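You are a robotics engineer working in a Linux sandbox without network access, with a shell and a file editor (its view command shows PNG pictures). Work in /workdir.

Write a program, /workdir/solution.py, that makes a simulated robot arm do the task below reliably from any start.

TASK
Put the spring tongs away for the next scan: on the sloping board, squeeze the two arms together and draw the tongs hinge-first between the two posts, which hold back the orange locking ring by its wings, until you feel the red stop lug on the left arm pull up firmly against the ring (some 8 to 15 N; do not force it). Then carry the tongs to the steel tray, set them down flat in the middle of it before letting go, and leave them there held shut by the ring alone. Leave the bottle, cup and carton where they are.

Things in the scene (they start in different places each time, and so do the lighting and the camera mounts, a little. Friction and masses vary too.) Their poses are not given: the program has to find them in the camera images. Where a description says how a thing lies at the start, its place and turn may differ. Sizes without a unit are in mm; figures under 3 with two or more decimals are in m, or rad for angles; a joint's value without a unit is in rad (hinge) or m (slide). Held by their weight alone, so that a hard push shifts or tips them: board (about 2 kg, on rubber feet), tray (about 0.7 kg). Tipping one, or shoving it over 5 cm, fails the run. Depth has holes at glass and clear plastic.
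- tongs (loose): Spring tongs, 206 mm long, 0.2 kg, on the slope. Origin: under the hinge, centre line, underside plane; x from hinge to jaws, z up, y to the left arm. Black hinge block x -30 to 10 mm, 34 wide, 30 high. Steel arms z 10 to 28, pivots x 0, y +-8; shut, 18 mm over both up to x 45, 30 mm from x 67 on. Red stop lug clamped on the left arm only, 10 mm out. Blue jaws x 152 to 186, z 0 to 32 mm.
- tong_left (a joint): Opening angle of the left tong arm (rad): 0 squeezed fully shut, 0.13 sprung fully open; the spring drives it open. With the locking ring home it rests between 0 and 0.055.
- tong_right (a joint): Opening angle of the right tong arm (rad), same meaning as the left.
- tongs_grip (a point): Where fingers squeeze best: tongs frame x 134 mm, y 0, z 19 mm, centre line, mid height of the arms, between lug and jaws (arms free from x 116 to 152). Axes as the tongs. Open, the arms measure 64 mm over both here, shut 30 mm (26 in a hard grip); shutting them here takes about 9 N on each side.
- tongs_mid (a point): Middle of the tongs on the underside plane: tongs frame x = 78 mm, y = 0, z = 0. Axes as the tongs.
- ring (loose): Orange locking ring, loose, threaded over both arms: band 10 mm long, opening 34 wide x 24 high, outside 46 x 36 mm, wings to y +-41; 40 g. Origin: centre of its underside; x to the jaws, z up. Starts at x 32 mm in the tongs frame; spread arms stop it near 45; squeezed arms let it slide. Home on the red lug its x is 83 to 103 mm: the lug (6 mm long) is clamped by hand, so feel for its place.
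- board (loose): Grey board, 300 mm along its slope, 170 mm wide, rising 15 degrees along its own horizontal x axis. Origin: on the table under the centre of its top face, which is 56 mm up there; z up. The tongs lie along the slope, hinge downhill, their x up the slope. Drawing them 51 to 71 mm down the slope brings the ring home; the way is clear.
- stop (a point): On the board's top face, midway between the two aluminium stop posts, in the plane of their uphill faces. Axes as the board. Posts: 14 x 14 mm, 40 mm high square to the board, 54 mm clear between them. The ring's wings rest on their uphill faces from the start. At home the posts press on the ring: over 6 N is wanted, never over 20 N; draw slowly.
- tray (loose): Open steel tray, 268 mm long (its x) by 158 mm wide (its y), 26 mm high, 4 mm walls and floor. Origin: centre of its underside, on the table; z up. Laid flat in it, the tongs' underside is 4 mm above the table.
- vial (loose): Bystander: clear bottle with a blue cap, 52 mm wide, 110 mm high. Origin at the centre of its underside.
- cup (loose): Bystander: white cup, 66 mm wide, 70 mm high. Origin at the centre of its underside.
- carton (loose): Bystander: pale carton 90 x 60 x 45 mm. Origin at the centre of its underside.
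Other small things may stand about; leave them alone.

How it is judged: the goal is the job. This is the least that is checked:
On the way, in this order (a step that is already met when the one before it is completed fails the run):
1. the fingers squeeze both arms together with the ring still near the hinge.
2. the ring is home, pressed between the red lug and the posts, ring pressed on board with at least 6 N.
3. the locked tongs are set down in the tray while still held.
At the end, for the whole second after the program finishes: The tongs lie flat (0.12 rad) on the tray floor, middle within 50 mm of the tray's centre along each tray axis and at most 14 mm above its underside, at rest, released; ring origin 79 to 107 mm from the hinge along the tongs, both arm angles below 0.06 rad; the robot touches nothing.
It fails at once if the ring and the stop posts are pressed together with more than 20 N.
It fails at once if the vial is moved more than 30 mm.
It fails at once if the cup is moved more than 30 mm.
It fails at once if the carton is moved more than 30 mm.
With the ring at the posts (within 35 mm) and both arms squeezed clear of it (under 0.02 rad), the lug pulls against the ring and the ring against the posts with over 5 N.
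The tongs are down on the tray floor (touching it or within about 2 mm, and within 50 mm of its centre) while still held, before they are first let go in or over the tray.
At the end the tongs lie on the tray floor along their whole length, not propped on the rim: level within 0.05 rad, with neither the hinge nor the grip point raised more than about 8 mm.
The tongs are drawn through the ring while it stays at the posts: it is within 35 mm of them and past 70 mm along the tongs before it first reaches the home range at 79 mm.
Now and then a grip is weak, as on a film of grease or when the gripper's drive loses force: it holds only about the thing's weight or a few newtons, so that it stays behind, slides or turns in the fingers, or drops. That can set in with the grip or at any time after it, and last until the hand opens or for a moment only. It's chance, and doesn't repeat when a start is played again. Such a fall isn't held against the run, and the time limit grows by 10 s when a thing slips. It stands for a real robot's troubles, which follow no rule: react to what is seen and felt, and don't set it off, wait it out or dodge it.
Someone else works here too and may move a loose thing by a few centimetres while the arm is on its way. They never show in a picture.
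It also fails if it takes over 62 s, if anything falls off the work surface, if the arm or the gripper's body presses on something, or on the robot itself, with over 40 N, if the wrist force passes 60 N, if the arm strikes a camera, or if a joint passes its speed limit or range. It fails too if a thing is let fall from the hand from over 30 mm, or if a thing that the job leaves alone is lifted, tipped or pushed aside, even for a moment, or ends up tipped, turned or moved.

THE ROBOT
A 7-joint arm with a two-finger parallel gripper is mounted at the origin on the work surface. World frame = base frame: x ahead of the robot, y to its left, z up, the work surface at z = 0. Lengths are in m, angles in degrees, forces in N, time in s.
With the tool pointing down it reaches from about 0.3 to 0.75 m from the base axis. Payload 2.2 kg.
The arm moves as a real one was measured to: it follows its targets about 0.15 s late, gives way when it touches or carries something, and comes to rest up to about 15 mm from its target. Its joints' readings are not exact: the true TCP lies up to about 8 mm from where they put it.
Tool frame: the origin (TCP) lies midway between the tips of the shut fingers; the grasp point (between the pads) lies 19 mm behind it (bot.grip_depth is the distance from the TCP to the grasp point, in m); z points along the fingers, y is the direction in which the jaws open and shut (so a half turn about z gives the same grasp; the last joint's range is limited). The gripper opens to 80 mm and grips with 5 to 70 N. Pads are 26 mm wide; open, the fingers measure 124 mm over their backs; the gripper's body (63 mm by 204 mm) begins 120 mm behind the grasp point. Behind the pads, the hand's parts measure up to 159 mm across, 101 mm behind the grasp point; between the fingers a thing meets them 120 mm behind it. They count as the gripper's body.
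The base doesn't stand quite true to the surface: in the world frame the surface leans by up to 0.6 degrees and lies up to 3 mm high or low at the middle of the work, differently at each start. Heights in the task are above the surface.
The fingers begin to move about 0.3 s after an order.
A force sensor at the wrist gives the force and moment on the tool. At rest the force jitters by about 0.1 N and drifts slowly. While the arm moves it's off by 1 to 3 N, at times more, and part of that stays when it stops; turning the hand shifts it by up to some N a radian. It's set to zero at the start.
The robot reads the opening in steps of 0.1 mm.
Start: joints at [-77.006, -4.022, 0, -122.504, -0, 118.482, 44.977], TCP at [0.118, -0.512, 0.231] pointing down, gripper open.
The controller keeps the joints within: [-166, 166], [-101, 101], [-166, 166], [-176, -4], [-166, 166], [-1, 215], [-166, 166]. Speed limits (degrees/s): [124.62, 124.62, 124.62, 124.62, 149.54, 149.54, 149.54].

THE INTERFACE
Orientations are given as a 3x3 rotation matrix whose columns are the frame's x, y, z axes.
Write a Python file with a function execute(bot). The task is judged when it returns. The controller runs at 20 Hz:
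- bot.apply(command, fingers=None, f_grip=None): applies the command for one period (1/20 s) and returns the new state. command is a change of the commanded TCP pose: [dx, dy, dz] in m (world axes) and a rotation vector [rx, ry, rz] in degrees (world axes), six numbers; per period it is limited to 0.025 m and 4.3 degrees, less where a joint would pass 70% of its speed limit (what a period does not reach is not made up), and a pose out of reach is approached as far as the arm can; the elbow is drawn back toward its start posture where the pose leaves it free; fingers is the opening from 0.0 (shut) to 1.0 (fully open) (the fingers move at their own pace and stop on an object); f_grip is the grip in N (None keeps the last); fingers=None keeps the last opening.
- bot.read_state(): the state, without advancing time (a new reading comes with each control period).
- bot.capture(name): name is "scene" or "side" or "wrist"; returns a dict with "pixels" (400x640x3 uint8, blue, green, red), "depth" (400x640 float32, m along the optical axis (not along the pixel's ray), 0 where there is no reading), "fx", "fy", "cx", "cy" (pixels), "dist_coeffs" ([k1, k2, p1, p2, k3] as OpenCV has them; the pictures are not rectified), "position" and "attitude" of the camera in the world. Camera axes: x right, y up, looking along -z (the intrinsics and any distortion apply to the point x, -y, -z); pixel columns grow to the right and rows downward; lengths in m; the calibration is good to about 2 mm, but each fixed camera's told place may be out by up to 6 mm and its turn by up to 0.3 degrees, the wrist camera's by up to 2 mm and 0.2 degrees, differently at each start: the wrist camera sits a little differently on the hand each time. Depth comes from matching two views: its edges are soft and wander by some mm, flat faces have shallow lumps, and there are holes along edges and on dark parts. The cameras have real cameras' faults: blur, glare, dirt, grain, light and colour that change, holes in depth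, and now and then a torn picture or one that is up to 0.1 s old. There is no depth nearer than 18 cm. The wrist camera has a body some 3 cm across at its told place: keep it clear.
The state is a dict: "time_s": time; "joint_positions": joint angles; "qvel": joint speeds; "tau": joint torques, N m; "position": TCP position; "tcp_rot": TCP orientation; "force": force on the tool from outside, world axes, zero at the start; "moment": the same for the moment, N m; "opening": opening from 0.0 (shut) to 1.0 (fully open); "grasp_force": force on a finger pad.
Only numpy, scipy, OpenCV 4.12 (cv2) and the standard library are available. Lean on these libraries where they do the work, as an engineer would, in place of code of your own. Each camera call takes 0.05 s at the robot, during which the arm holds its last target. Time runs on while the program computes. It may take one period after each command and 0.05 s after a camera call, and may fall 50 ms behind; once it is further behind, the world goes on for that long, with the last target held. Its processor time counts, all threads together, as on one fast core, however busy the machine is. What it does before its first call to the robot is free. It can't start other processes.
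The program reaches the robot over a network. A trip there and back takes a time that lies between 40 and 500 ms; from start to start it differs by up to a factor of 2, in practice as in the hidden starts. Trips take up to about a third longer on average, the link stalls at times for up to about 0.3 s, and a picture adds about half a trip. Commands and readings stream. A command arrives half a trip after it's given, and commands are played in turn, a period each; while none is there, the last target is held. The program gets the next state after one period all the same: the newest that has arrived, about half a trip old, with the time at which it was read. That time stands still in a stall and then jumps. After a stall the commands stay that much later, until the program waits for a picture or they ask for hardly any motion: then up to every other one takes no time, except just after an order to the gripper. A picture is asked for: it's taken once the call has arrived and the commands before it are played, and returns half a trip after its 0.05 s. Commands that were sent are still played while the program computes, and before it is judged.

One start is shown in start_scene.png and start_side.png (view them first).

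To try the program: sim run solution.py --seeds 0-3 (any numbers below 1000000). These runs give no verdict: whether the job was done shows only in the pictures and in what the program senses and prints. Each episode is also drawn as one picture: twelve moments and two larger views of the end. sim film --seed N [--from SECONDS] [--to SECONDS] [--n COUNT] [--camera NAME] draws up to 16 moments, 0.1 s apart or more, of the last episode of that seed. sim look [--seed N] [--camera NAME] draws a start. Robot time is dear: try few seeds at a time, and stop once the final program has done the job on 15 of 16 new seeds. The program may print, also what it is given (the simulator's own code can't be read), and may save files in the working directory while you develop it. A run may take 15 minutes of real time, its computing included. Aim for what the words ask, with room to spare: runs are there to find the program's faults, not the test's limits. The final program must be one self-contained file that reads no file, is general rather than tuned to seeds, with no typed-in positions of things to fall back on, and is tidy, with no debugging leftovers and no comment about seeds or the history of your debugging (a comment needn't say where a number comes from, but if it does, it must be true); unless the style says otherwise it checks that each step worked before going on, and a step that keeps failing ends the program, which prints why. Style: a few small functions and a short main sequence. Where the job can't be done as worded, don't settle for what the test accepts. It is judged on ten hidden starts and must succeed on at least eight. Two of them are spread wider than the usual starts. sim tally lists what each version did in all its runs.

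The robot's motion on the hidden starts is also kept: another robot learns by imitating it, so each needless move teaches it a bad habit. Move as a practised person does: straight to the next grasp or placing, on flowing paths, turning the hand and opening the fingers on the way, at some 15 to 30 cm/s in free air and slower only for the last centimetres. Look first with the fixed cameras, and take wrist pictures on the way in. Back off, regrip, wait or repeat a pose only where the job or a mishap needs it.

View /workdir/start_scene.png

View /workdir/start_side.png

```bash
cd /workdir; ls -la; sim --help; nproc; python3 -c "import numpy, scipy, cv2; print(numpy.__version__, scipy.__version__, cv2.__version__)"; python3 -c "import matplotlib"
```

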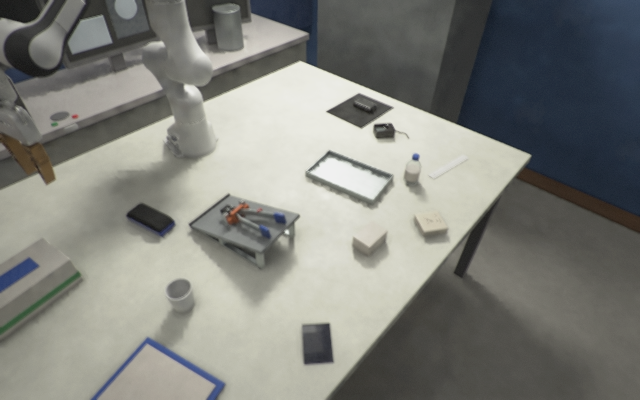

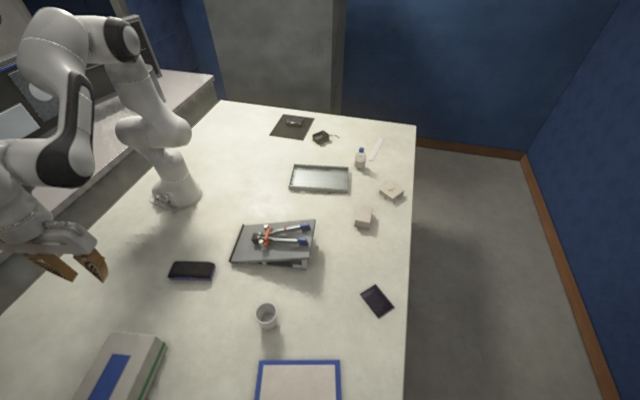

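```text
total 576
drwxr-xr-x  3 agent agent   4096 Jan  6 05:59 .
drwxr-xr-x 23 root  root    4096 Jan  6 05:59 ..
drwxr-xr-x  2 agent agent   4096 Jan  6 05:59 pics
-rw-r--r--  1 agent agent 306255 Jan  1  1970 start_scene.png
-rw-r--r--  1 agent agent 269500 Jan  1  1970 start_side.png
usage: sim [-h] {run,look,film,tally} ...

positional arguments:
  {run,look,film,tally}

options:
  -h, --help            show this help message and exit
4
2.3.5 1.16.1 4.12.0
Traceback (most recent call last):
  File "<string>", line 1, in <module>
    import matplotlib
ModuleNotFoundError: No module named 'matplotlib'
```

```bash
cd /workdir; for c in run look film tally; do sim $c --help; done; ls pics; sim tally
```

```text
usage: sim run [-h] [--seeds SEEDS] [--film] program

positional arguments:
  program

options:
  -h, --help     show this help message and exit
  --seeds SEEDS
  --film
usage: sim look [-h] [--seed SEED] [--camera CAMERA]

options:
  -h, --help       show this help message and exit
  --seed SEED
  --camera CAMERA
usage: sim film [-h] [--seed SEED] [--from START] [--to STOP] [--n N]
                [--camera CAMERA]

options:
  -h, --help       show this help message and exit
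  --seed SEED
  --from START
  --to STOP
  --n N
  --camera CAMERA
usage: sim tally [-h] [program]

positional arguments:
  program

options:
  -h, --help  show this help message and exit
no runs yet
```

```bash
cd /workdir; mkdir -p data; cat > probe.py <<'E'
import pickle, time, os, numpy as np
def execute(bot):
    s=bot.read_state(); print({k:np.round(v,3).tolist() for k,v in s.items()}, bot.grip_depth)
    out={'state':s}
    for n in ['scene','side','wrist']:
        out[n]=bot.capture(n); print(n,bot.read_state()['time_s'],{k:np.round(v,3).tolist() for k,v in out[n].items() if k not in('pixels','depth')})
    i=len([f for f in os.listdir('/workdir/data') if f.startswith('p')])
    pickle.dump(out,open('/workdir/data/p%d_%d.pkl'%(i,os.getpid()),'wb'))
    print([a for a in dir(bot) if not a.startswith('_')])
E
time sim run probe.py --seeds 0-5; ls data pics
```

```text
seed 0: ran (1.96 s)
  peaks (forces smoothed over 0.04 s; joint_speed as a share of its limit): {'wrist_N': 0.07, 'joint_speed': 0.0}
  printed:
    {'time_s': 0.0, 'joint_positions': [-77.006, -3.756, 0.0, -122.465, -0.0, 118.488, 44.977], 'qvel': [-0.204, -0.064, -0.161, 0.023, 0.115, 0.282, 0.029], 'tau': [-0.055, -28.872, -0.09, 23.358, 0.563, 2.559, -0.002], 'position': [0.118, -0.511, 0.229], 'tcp_rot': [[0.225, -0.974, -0.001], [-0.974, -0.225, 0.004], [-0.004, 0.0, -1.0]], 'force': [0.0, 0.0, 0.0], 'moment': [-0.002, -0.001, -0.002], 'grasp_force': 0.0, 'opening': 1.0} 0.0189
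    scene 0.1583 {'fx': 385.017, 'fy': 385.133, 'cx': 322.544, 'cy': 201.272, 'dist_coeffs': [0.006, -0.044, -0.0, -0.0, 0.03], 'position': [1.152, -0.612, 0.897], 'attitude': [[0.754, -0.464, 0.465], [0.657, 0.527, -0.539], [0.005, 0.712, 0.702]]}
    side 0.3917 {'fx': 291.122, 'fy': 291.122, 'cx': 322.733, 'cy': 202.822, 'dist_coeffs': [0.0, 0.0, 0.0, 0.0, 0.0], 'position': [0.794, -0.766, 0.908], 'attitude': [[0.975, -0.165, 0.148], [0.221, 0.704, -0.675], [0.007, 0.691, 0.723]]}
    wrist 0.6083 {'fx': 197.187, 'fy': 196.74, 'cx': 317.847, 'cy': 198.373, 'dist_coeffs': [0.0, 0.0, 0.0, 0.0, 0.0], 'position': [0.12, -0.595, 0.414], 'attitude': [[-0.975, 0.215, 0.061], [-0.224, -0.937, -0.268], [-0.0, -0.275, 0.961]]}
    ['PlanningError', 'apply', 'capture', 'grip_depth', 'read_state']
seed 1: ran (1.91 s)
  peaks (forces smoothed over 0.04 s; joint_speed as a share of its limit): {'wrist_N': 0.07, 'joint_speed': 0.0}
  printed:
    {'time_s': 0.0, 'joint_positions': [-77.006, -3.756, -0.001, -122.465, 0.0, 118.488, 44.977], 'qvel': [-0.17, 0.022, 0.251, 0.199, 0.137, 0.121, 0.093], 'tau': [0.219, -28.953, 0.206, 23.36, 0.592, 2.559, -0.003], 'position': [0.118, -0.511, 0.229], 'tcp_rot': [[0.225, -0.974, -0.001], [-0.974, -0.225, 0.004], [-0.004, -0.0, -1.0]], 'force': [0.0, 0.0, 0.0], 'moment': [0.002, -0.005, 0.002], 'grasp_force': 0.0, 'opening': 1.0} 0.0189
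    scene 0.1417 {'fx': 385.017, 'fy': 385.133, 'cx': 322.544, 'cy': 201.272, 'dist_coeffs': [0.006, -0.044, -0.0, -0.0, 0.03], 'position': [1.162, -0.628, 0.855], 'attitude': [[0.765, -0.436, 0.475], [0.645, 0.517, -0.564], [0.001, 0.737, 0.676]]}
    side 0.3667 {'fx': 291.122, 'fy': 291.122, 'cx': 322.733, 'cy': 202.822, 'dist_coeffs': [0.0, 0.0, 0.0, 0.0, 0.0], 'position': [0.801, -0.746, 0.923], 'attitude': [[0.98, -0.125, 0.153], [0.196, 0.723, -0.662], [-0.028, 0.679, 0.734]]}
    wrist 0.55 {'fx': 197.187, 'fy': 196.74, 'cx': 317.847, 'cy': 198.373, 'dist_coeffs': [0.0, 0.0, 0.0, 0.0, 0.0], 'position': [0.12, -0.595, 0.414], 'attitude': [[-0.975, 0.215, 0.061], [-0.224, -0.937, -0.268], [-0.0, -0.275, 0.961]]}
    ['PlanningError', 'apply', 'capture', 'grip_depth', 'read_state']
seed 2: ran (1.92 s)
  peaks (forces smoothed over 0.04 s; joint_speed as a share of its limit): {'wrist_N': 0.05, 'joint_speed': 0.0}
  printed:
    {'time_s': 0.0, 'joint_positions': [-77.005, -3.756, 0.0, -122.465, -0.0, 118.488, 44.977], 'qvel': [0.137, 0.122, 0.116, -0.147, 0.108, 0.047, 0.0], 'tau': [-0.118, -28.846, -0.183, 23.364, 0.569, 2.563, -0.03], 'position': [0.118, -0.511, 0.229], 'tcp_rot': [[0.225, -0.974, -0.001], [-0.974, -0.225, 0.004], [-0.004, 0.0, -1.0]], 'force': [0.0, 0.0, 0.0], 'moment': [0.001, 0.003, -0.002], 'grasp_force': 0.0, 'opening': 1.0} 0.0189
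    scene 0.2333 {'fx': 385.017, 'fy': 385.133, 'cx': 322.544, 'cy': 201.272, 'dist_coeffs': [0.006, -0.044, -0.0, -0.0, 0.03], 'position': [1.17, -0.607, 0.879], 'attitude': [[0.753, -0.457, 0.474], [0.658, 0.534, -0.53], [-0.011, 0.711, 0.703]]}
    side 0.4 {'fx': 291.122, 'fy': 291.122, 'cx': 322.733, 'cy': 202.822, 'dist_coeffs': [0.0, 0.0, 0.0, 0.0, 0.0], 'position': [0.788, -0.749, 0.941], 'attitude': [[0.977, -0.169, 0.13], [0.213, 0.731, -0.649], [0.014, 0.662, 0.75]]}
    wrist 0.575 {'fx': 197.187, 'fy': 196.74, 'cx': 317.847, 'cy': 198.373, 'dist_coeffs': [0.0, 0.0, 0.0, 0.0, 0.0], 'position': [0.12, -0.595, 0.414], 'attitude': [[-0.975, 0.215, 0.061], [-0.224, -0.937, -0.268], [-0.0, -0.275, 0.961]]}
    ['PlanningError', 'apply', 'capture', 'grip_depth', 'read_state']
seed 3: ran (1.78 s)
  peaks (forces smoothed over 0.04 s; joint_speed as a share of its limit): {'wrist_N': 0.05, 'joint_speed': 0.0}
  printed:
    {'time_s': 0.0, 'joint_positions': [-77.005, -3.756, -0.0, -122.465, 0.0, 118.488, 44.977], 'qvel': [0.021, 0.125, -0.062, -0.119, -0.018, -0.155, -0.013], 'tau': [-0.283, -28.985, -0.372, 23.297, 0.562, 2.565, 0.004], 'position': [0.118, -0.511, 0.229], 'tcp_rot': [[0.225, -0.974, -0.001], [-0.974, -0.225, 0.004], [-0.004, -0.0, -1.0]], 'force': [0.0, 0.0, 0.0], 'moment': [-0.002, -0.002, -0.003], 'grasp_force': 0.0, 'opening': 1.0} 0.0189
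    scene 0.1167 {'fx': 385.017, 'fy': 385.133, 'cx': 322.544, 'cy': 201.272, 'dist_coeffs': [0.006, -0.044, -0.0, -0.0, 0.03], 'position': [1.162, -0.619, 0.886], 'attitude': [[0.751, -0.469, 0.464], [0.66, 0.528, -0.534], [0.005, 0.708, 0.707]]}
    side 0.2833 {'fx': 291.122, 'fy': 291.122, 'cx': 322.733, 'cy': 202.822, 'dist_coeffs': [0.0, 0.0, 0.0, 0.0, 0.0], 'position': [0.764, -0.74, 0.908], 'attitude': [[0.976, -0.172, 0.136], [0.219, 0.716, -0.663], [0.016, 0.677, 0.736]]}
    wrist 0.45 {'fx': 197.187, 'fy': 196.74, 'cx': 317.847, 'cy': 198.373, 'dist_coeffs': [0.0, 0.0, 0.0, 0.0, 0.0], 'position': [0.12, -0.595, 0.414], 'attitude': [[-0.975, 0.215, 0.061], [-0.224, -0.937, -0.268], [-0.0, -0.275, 0.961]]}
    ['PlanningError', 'apply', 'capture', 'grip_depth', 'read_state']
seed 4: ran (1.98 s)
  peaks (forces smoothed over 0.04 s; joint_speed as a share of its limit): {'wrist_N': 0.06, 'joint_speed': 0.0}
  printed:
    {'time_s': 0.0, 'joint_positions': [-77.005, -3.756, -0.001, -122.465, 0.0, 118.488, 44.977], 'qvel': [-0.051, -0.133, -0.085, -0.005, 0.056, -0.046, 0.01], 'tau': [0.166, -29.044, 0.109, 23.321, 0.561, 2.582, -0.037], 'position': [0.118, -0.511, 0.229], 'tcp_rot': [[0.225, -0.974, -0.001], [-0.974, -0.225, 0.004], [-0.004, -0.0, -1.0]], 'force': [0.0, 0.0, 0.0], 'moment': [0.006, -0.004, 0.007], 'grasp_force': 0.0, 'opening': 1.0} 0.0189
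    scene 0.1833 {'fx': 385.017, 'fy': 385.133, 'cx': 322.544, 'cy': 201.272, 'dist_coeffs': [0.006, -0.044, -0.0, -0.0, 0.03], 'position': [1.173, -0.59, 0.885], 'attitude': [[0.744, -0.45, 0.494], [0.668, 0.517, -0.535], [-0.015, 0.728, 0.686]]}
    side 0.4083 {'fx': 291.122, 'fy': 291.122, 'cx': 322.733, 'cy': 202.822, 'dist_coeffs': [0.0, 0.0, 0.0, 0.0, 0.0], 'position': [0.815, -0.772, 0.942], 'attitude': [[0.964, -0.19, 0.186], [0.266, 0.703, -0.66], [-0.005, 0.685, 0.728]]}
    wrist 0.6333 {'fx': 197.187, 'fy': 196.74, 'cx': 317.847, 'cy': 198.373, 'dist_coeffs': [0.0, 0.0, 0.0, 0.0, 0.0], 'position': [0.12, -0.595, 0.414], 'attitude': [[-0.975, 0.215, 0.061], [-0.224, -0.937, -0.268], [-0.0, -0.275, 0.961]]}
    ['PlanningError', 'apply', 'capture', 'grip_depth', 'read_state']
seed 5: ran (1.97 s)
  peaks (forces smoothed over 0.04 s; joint_speed as a share of its limit): {'wrist_N': 0.07, 'joint_speed': 0.0}
  printed:
    {'time_s': 0.0, 'joint_positions': [-77.005, -3.756, 0.0, -122.465, 0.0, 118.488, 44.977], 'qvel': [-0.096, -0.194, 0.084, -0.019, 0.085, -0.285, -0.106], 'tau': [-0.057, -28.82, -0.112, 23.342, 0.553, 2.561, 0.009], 'position': [0.118, -0.511, 0.229], 'tcp_rot': [[0.225, -0.974, -0.001], [-0.974, -0.225, 0.004], [-0.004, -0.0, -1.0]], 'force': [0.0, 0.0, 0.0], 'moment': [-0.001, 0.001, 0.002], 'grasp_force': 0.0, 'opening': 1.0} 0.0189
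    scene 0.1167 {'fx': 385.017, 'fy': 385.133, 'cx': 322.544, 'cy': 201.272, 'dist_coeffs': [0.006, -0.044, -0.0, -0.0, 0.03], 'position': [1.159, -0.627, 0.877], 'attitude': [[0.756, -0.463, 0.462], [0.654, 0.514, -0.555], [0.019, 0.722, 0.692]]}
    side 0.4667 {'fx': 291.122, 'fy': 291.122, 'cx': 322.733, 'cy': 202.822, 'dist_coeffs': [0.0, 0.0, 0.0, 0.0, 0.0], 'position': [0.777, -0.758, 0.923], 'attitude': [[0.981, -0.128, 0.143], [0.191, 0.712, -0.676], [-0.015, 0.691, 0.723]]}
    wrist 0.625 {'fx': 197.187, 'fy': 196.74, 'cx': 317.847, 'cy': 198.373, 'dist_coeffs': [0.0, 0.0, 0.0, 0.0, 0.0], 'position': [0.12, -0.595, 0.414], 'attitude': [[-0.975, 0.215, 0.061], [-0.224, -0.937, -0.268], [-0.0, -0.275, 0.961]]}
    ['PlanningError', 'apply', 'capture', 'grip_depth', 'read_state']
6 run
data:
p0_917.pkl
p1_918.pkl
p2_921.pkl
p3_916.pkl
p4_1544.pkl
p5_1547.pkl

pics:

real	0m20.443s
user	0m0.077s
sys	0m0.016s
```

```bash
cd /workdir; cat > v.py <<'E'
import pickle,glob,numpy as np,cv2
def cloud(c):
    v,u=np.mgrid[:400,:640]
    K=np.array([[c['fx'],0,c['cx']],[0,c['fy'],c['cy']],[0,0,1]])
    n=cv2.undistortPoints(np.stack([u,v],-1).reshape(-1,1,2).astype(np.float32),K,np.array(c['dist_coeffs'],float)).reshape(400,640,2)
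    d=c['depth']
    P=np.stack([n[...,0]*d,-n[...,1]*d,-d],-1)
    return P@np.array(c['attitude']).T+np.array(c['position'])
def ortho(c,z=0.0,res=0.002,x0=0.1,x1=0.9,y0=-0.5,y1=0.6):
    X,Y=np.meshgrid(np.arange(x0,x1,res),np.arange(y1,y0,-res))
    P=np.stack([X,Y,X*0+z],-1).reshape(-1,3)
    q=(P-c['position'])@np.array(c['attitude'])*[1,-1,-1]
    K=np.array([[c['fx'],0,c['cx']],[0,c['fy'],c['cy']],[0,0,1]])
    uv=cv2.projectPoints(q,np.zeros(3),np.zeros(3),K,np.array(c['dist_coeffs'],float))[0].reshape(*X.shape,2).astype(np.float32)
    return cv2.remap(c['pixels'],uv[...,0],uv[...,1],cv2.INTER_CUBIC)
if __name__=='__main__':
    fs=sorted(glob.glob('data/p*.pkl'))
    D=[pickle.load(open(f,'rb')) for f in fs]
    cv2.imwrite('a.png',np.vstack([np.hstack([d['scene']['pixels'] for d in D[i:i+2]]) for i in (0,2,4)]))
    cv2.imwrite('b.png',np.vstack([np.hstack([d['side']['pixels'] for d in D[i:i+2]]) for i in (0,2,4)]))
    def hm(c):
        z=cloud(c)[...,2]; im=cv2.applyColorMap(np.clip((z+0.02)/0.14*255,0,255).astype(np.uint8),cv2.COLORMAP_TURBO); im[c['depth']==0]=0; return im
    d=D[0]
    cv2.imwrite('c.png',np.vstack([np.hstack([d[n]['pixels'],hm(d[n])]) for n in ['scene','side','wrist']]))
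E
python3 v.py
```

View /workdir/a.png

View /workdir/c.png

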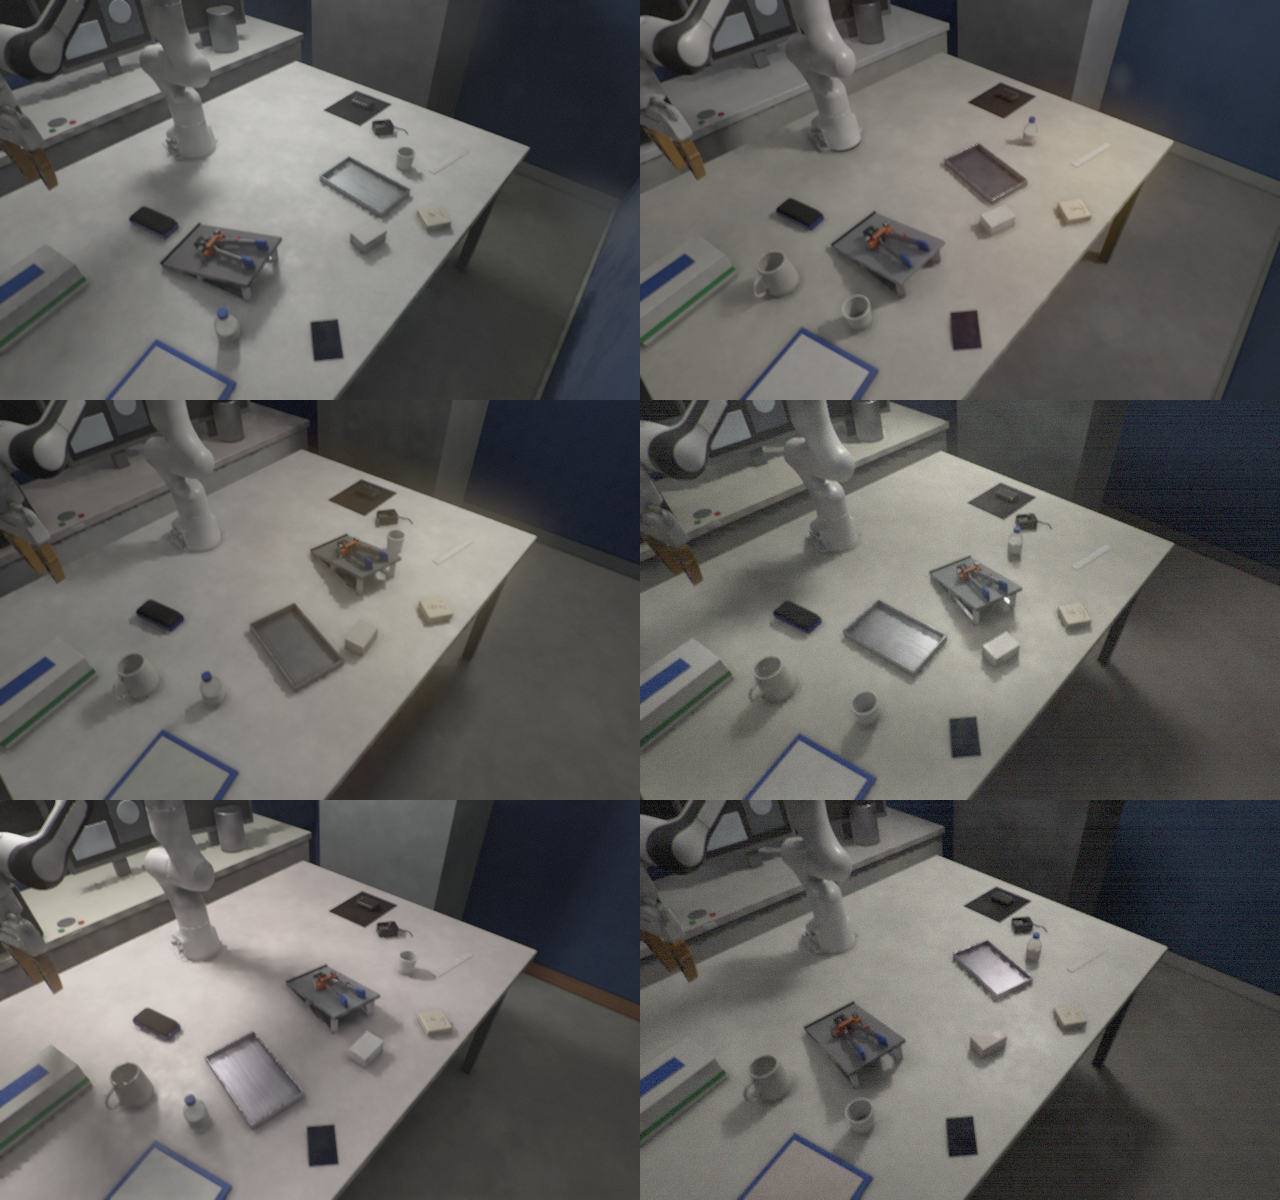

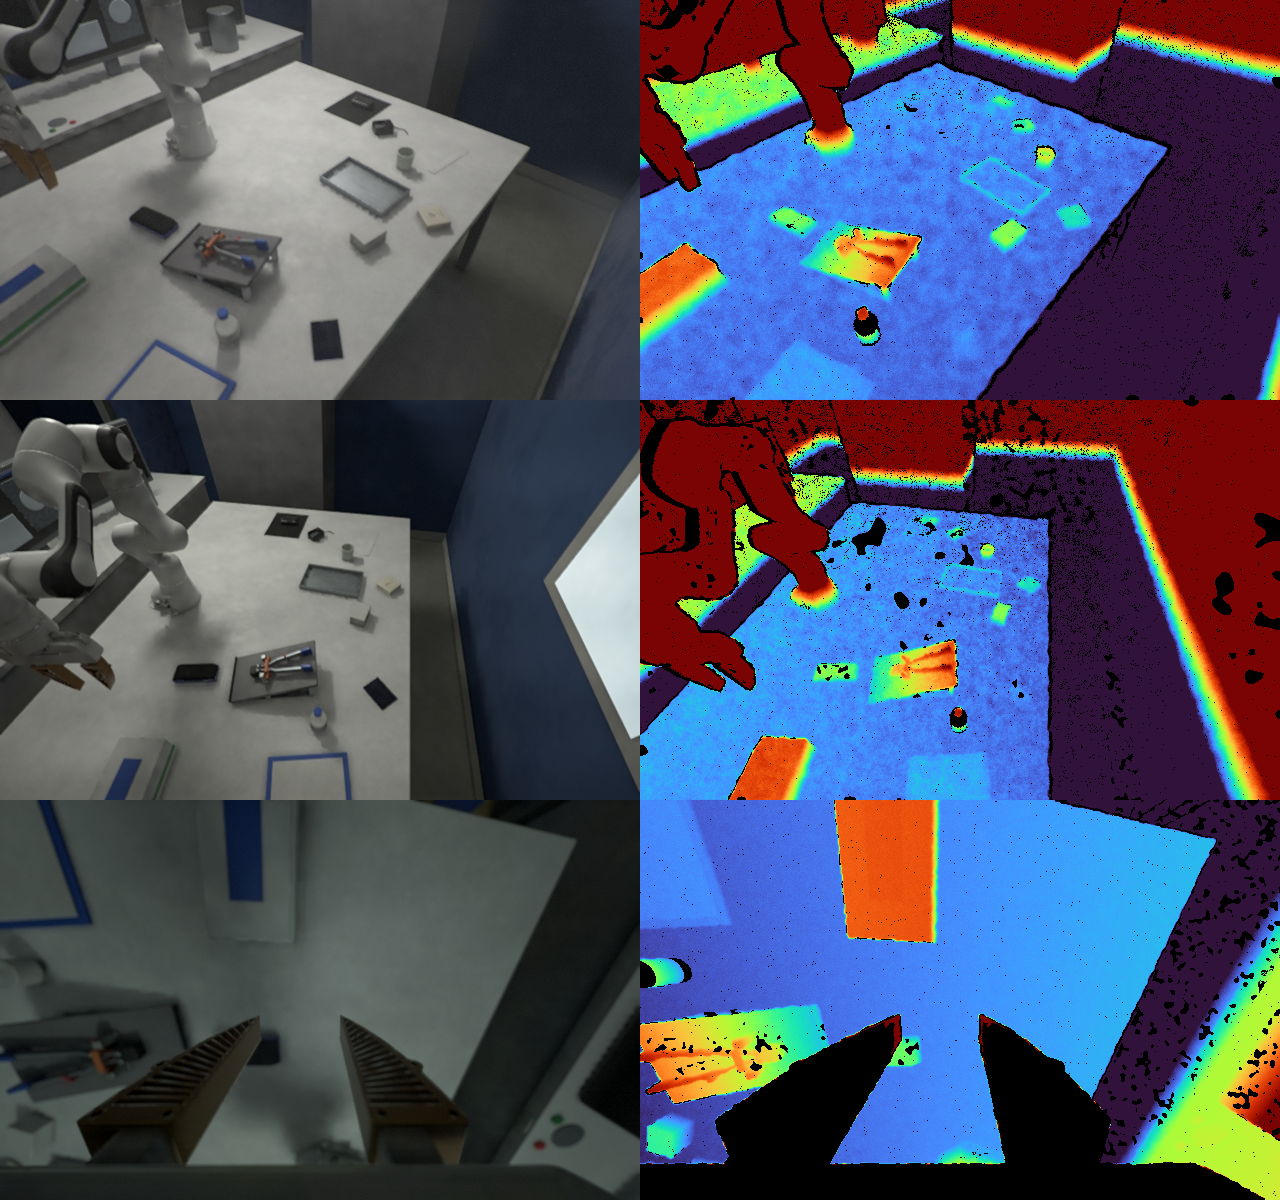

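```bash
cd /workdir; cat > v2.py <<'E'
from v import *
from scipy import ndimage as ni
fs=sorted(glob.glob('data/p*.pkl'))
D=[pickle.load(open(f,'rb')) for f in fs]
rows=[]
for d in D:
    r=[]
    for n in ['scene','side']:
        c=d[n];P=cloud(c)[c['depth']>0]; col=c['pixels'][c['depth']>0]
        m=(P[:,0]>0.2)&(P[:,0]<0.9)&(abs(P[:,1])<0.5)&(abs(P[:,2])<0.02)
        Q=P[m]
        for t in (0.02,0.008,0.005):
            A=np.c_[Q[:,:2],np.ones(len(Q))];k=np.linalg.lstsq(A,Q[:,2],rcond=None)[0]; e=Q[:,2]-A@k; Q=Q[abs(e)<t]
        print(n,k.round(4),e.std())
        h=P[:,2]-np.c_[P[:,:2],np.ones(len(P))]@k
        res=0.003
        i=((0.5-P[:,1])/res).astype(int);j=((P[:,0]-0.2)/res).astype(int)
        ok=(i>=0)&(i<333)&(j>=0)&(j<233)
        H=np.full((333,233),-1.);np.maximum.at(H,(i[ok],j[ok]),h[ok])
        im=cv2.applyColorMap(np.clip((H+0.01)/0.08*255,0,255).astype(np.uint8),cv2.COLORMAP_TURBO); im[H<-0.5]=0
        r.append(im)
    rows.append(np.hstack(r))
cv2.imwrite('a.png',np.vstack([np.hstack(rows[:3]),np.hstack(rows[3:])]))
E
python3 v2.py; sim look --seed 0 --camera side
```

View /workdir/a.png

```text
scene [-0.0068  0.0037  0.005 ] 0.0027898518251081917
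side [-0.0108 -0.0002  0.0086] 0.0030203382663319036
scene [ 0.011   0.0018 -0.0142] 0.0029513747203529263
side [ 0.0109 -0.0017 -0.014 ] 0.0030423201407903263
scene [0.0021 0.0125 0.001 ] 0.0028926302261000967
side [ 0.0074  0.0097 -0.0103] 0.0031188520419926707
scene [-0.0051  0.0087  0.0139] 0.002872417064924887
side [-0.0049  0.0089  0.0063] 0.0030821889283499278
scene [-0.0093 -0.0011  0.0134] 0.0029392053097100925
side [-0.0072  0.0007  0.0092] 0.003191515595291257
scene [-0.0031  0.0074  0.0016] 0.0027889794956337676
side [0.0008 0.0123 0.0006] 0.0030496116107771474
picture: /workdir/pics/look_1.png
```

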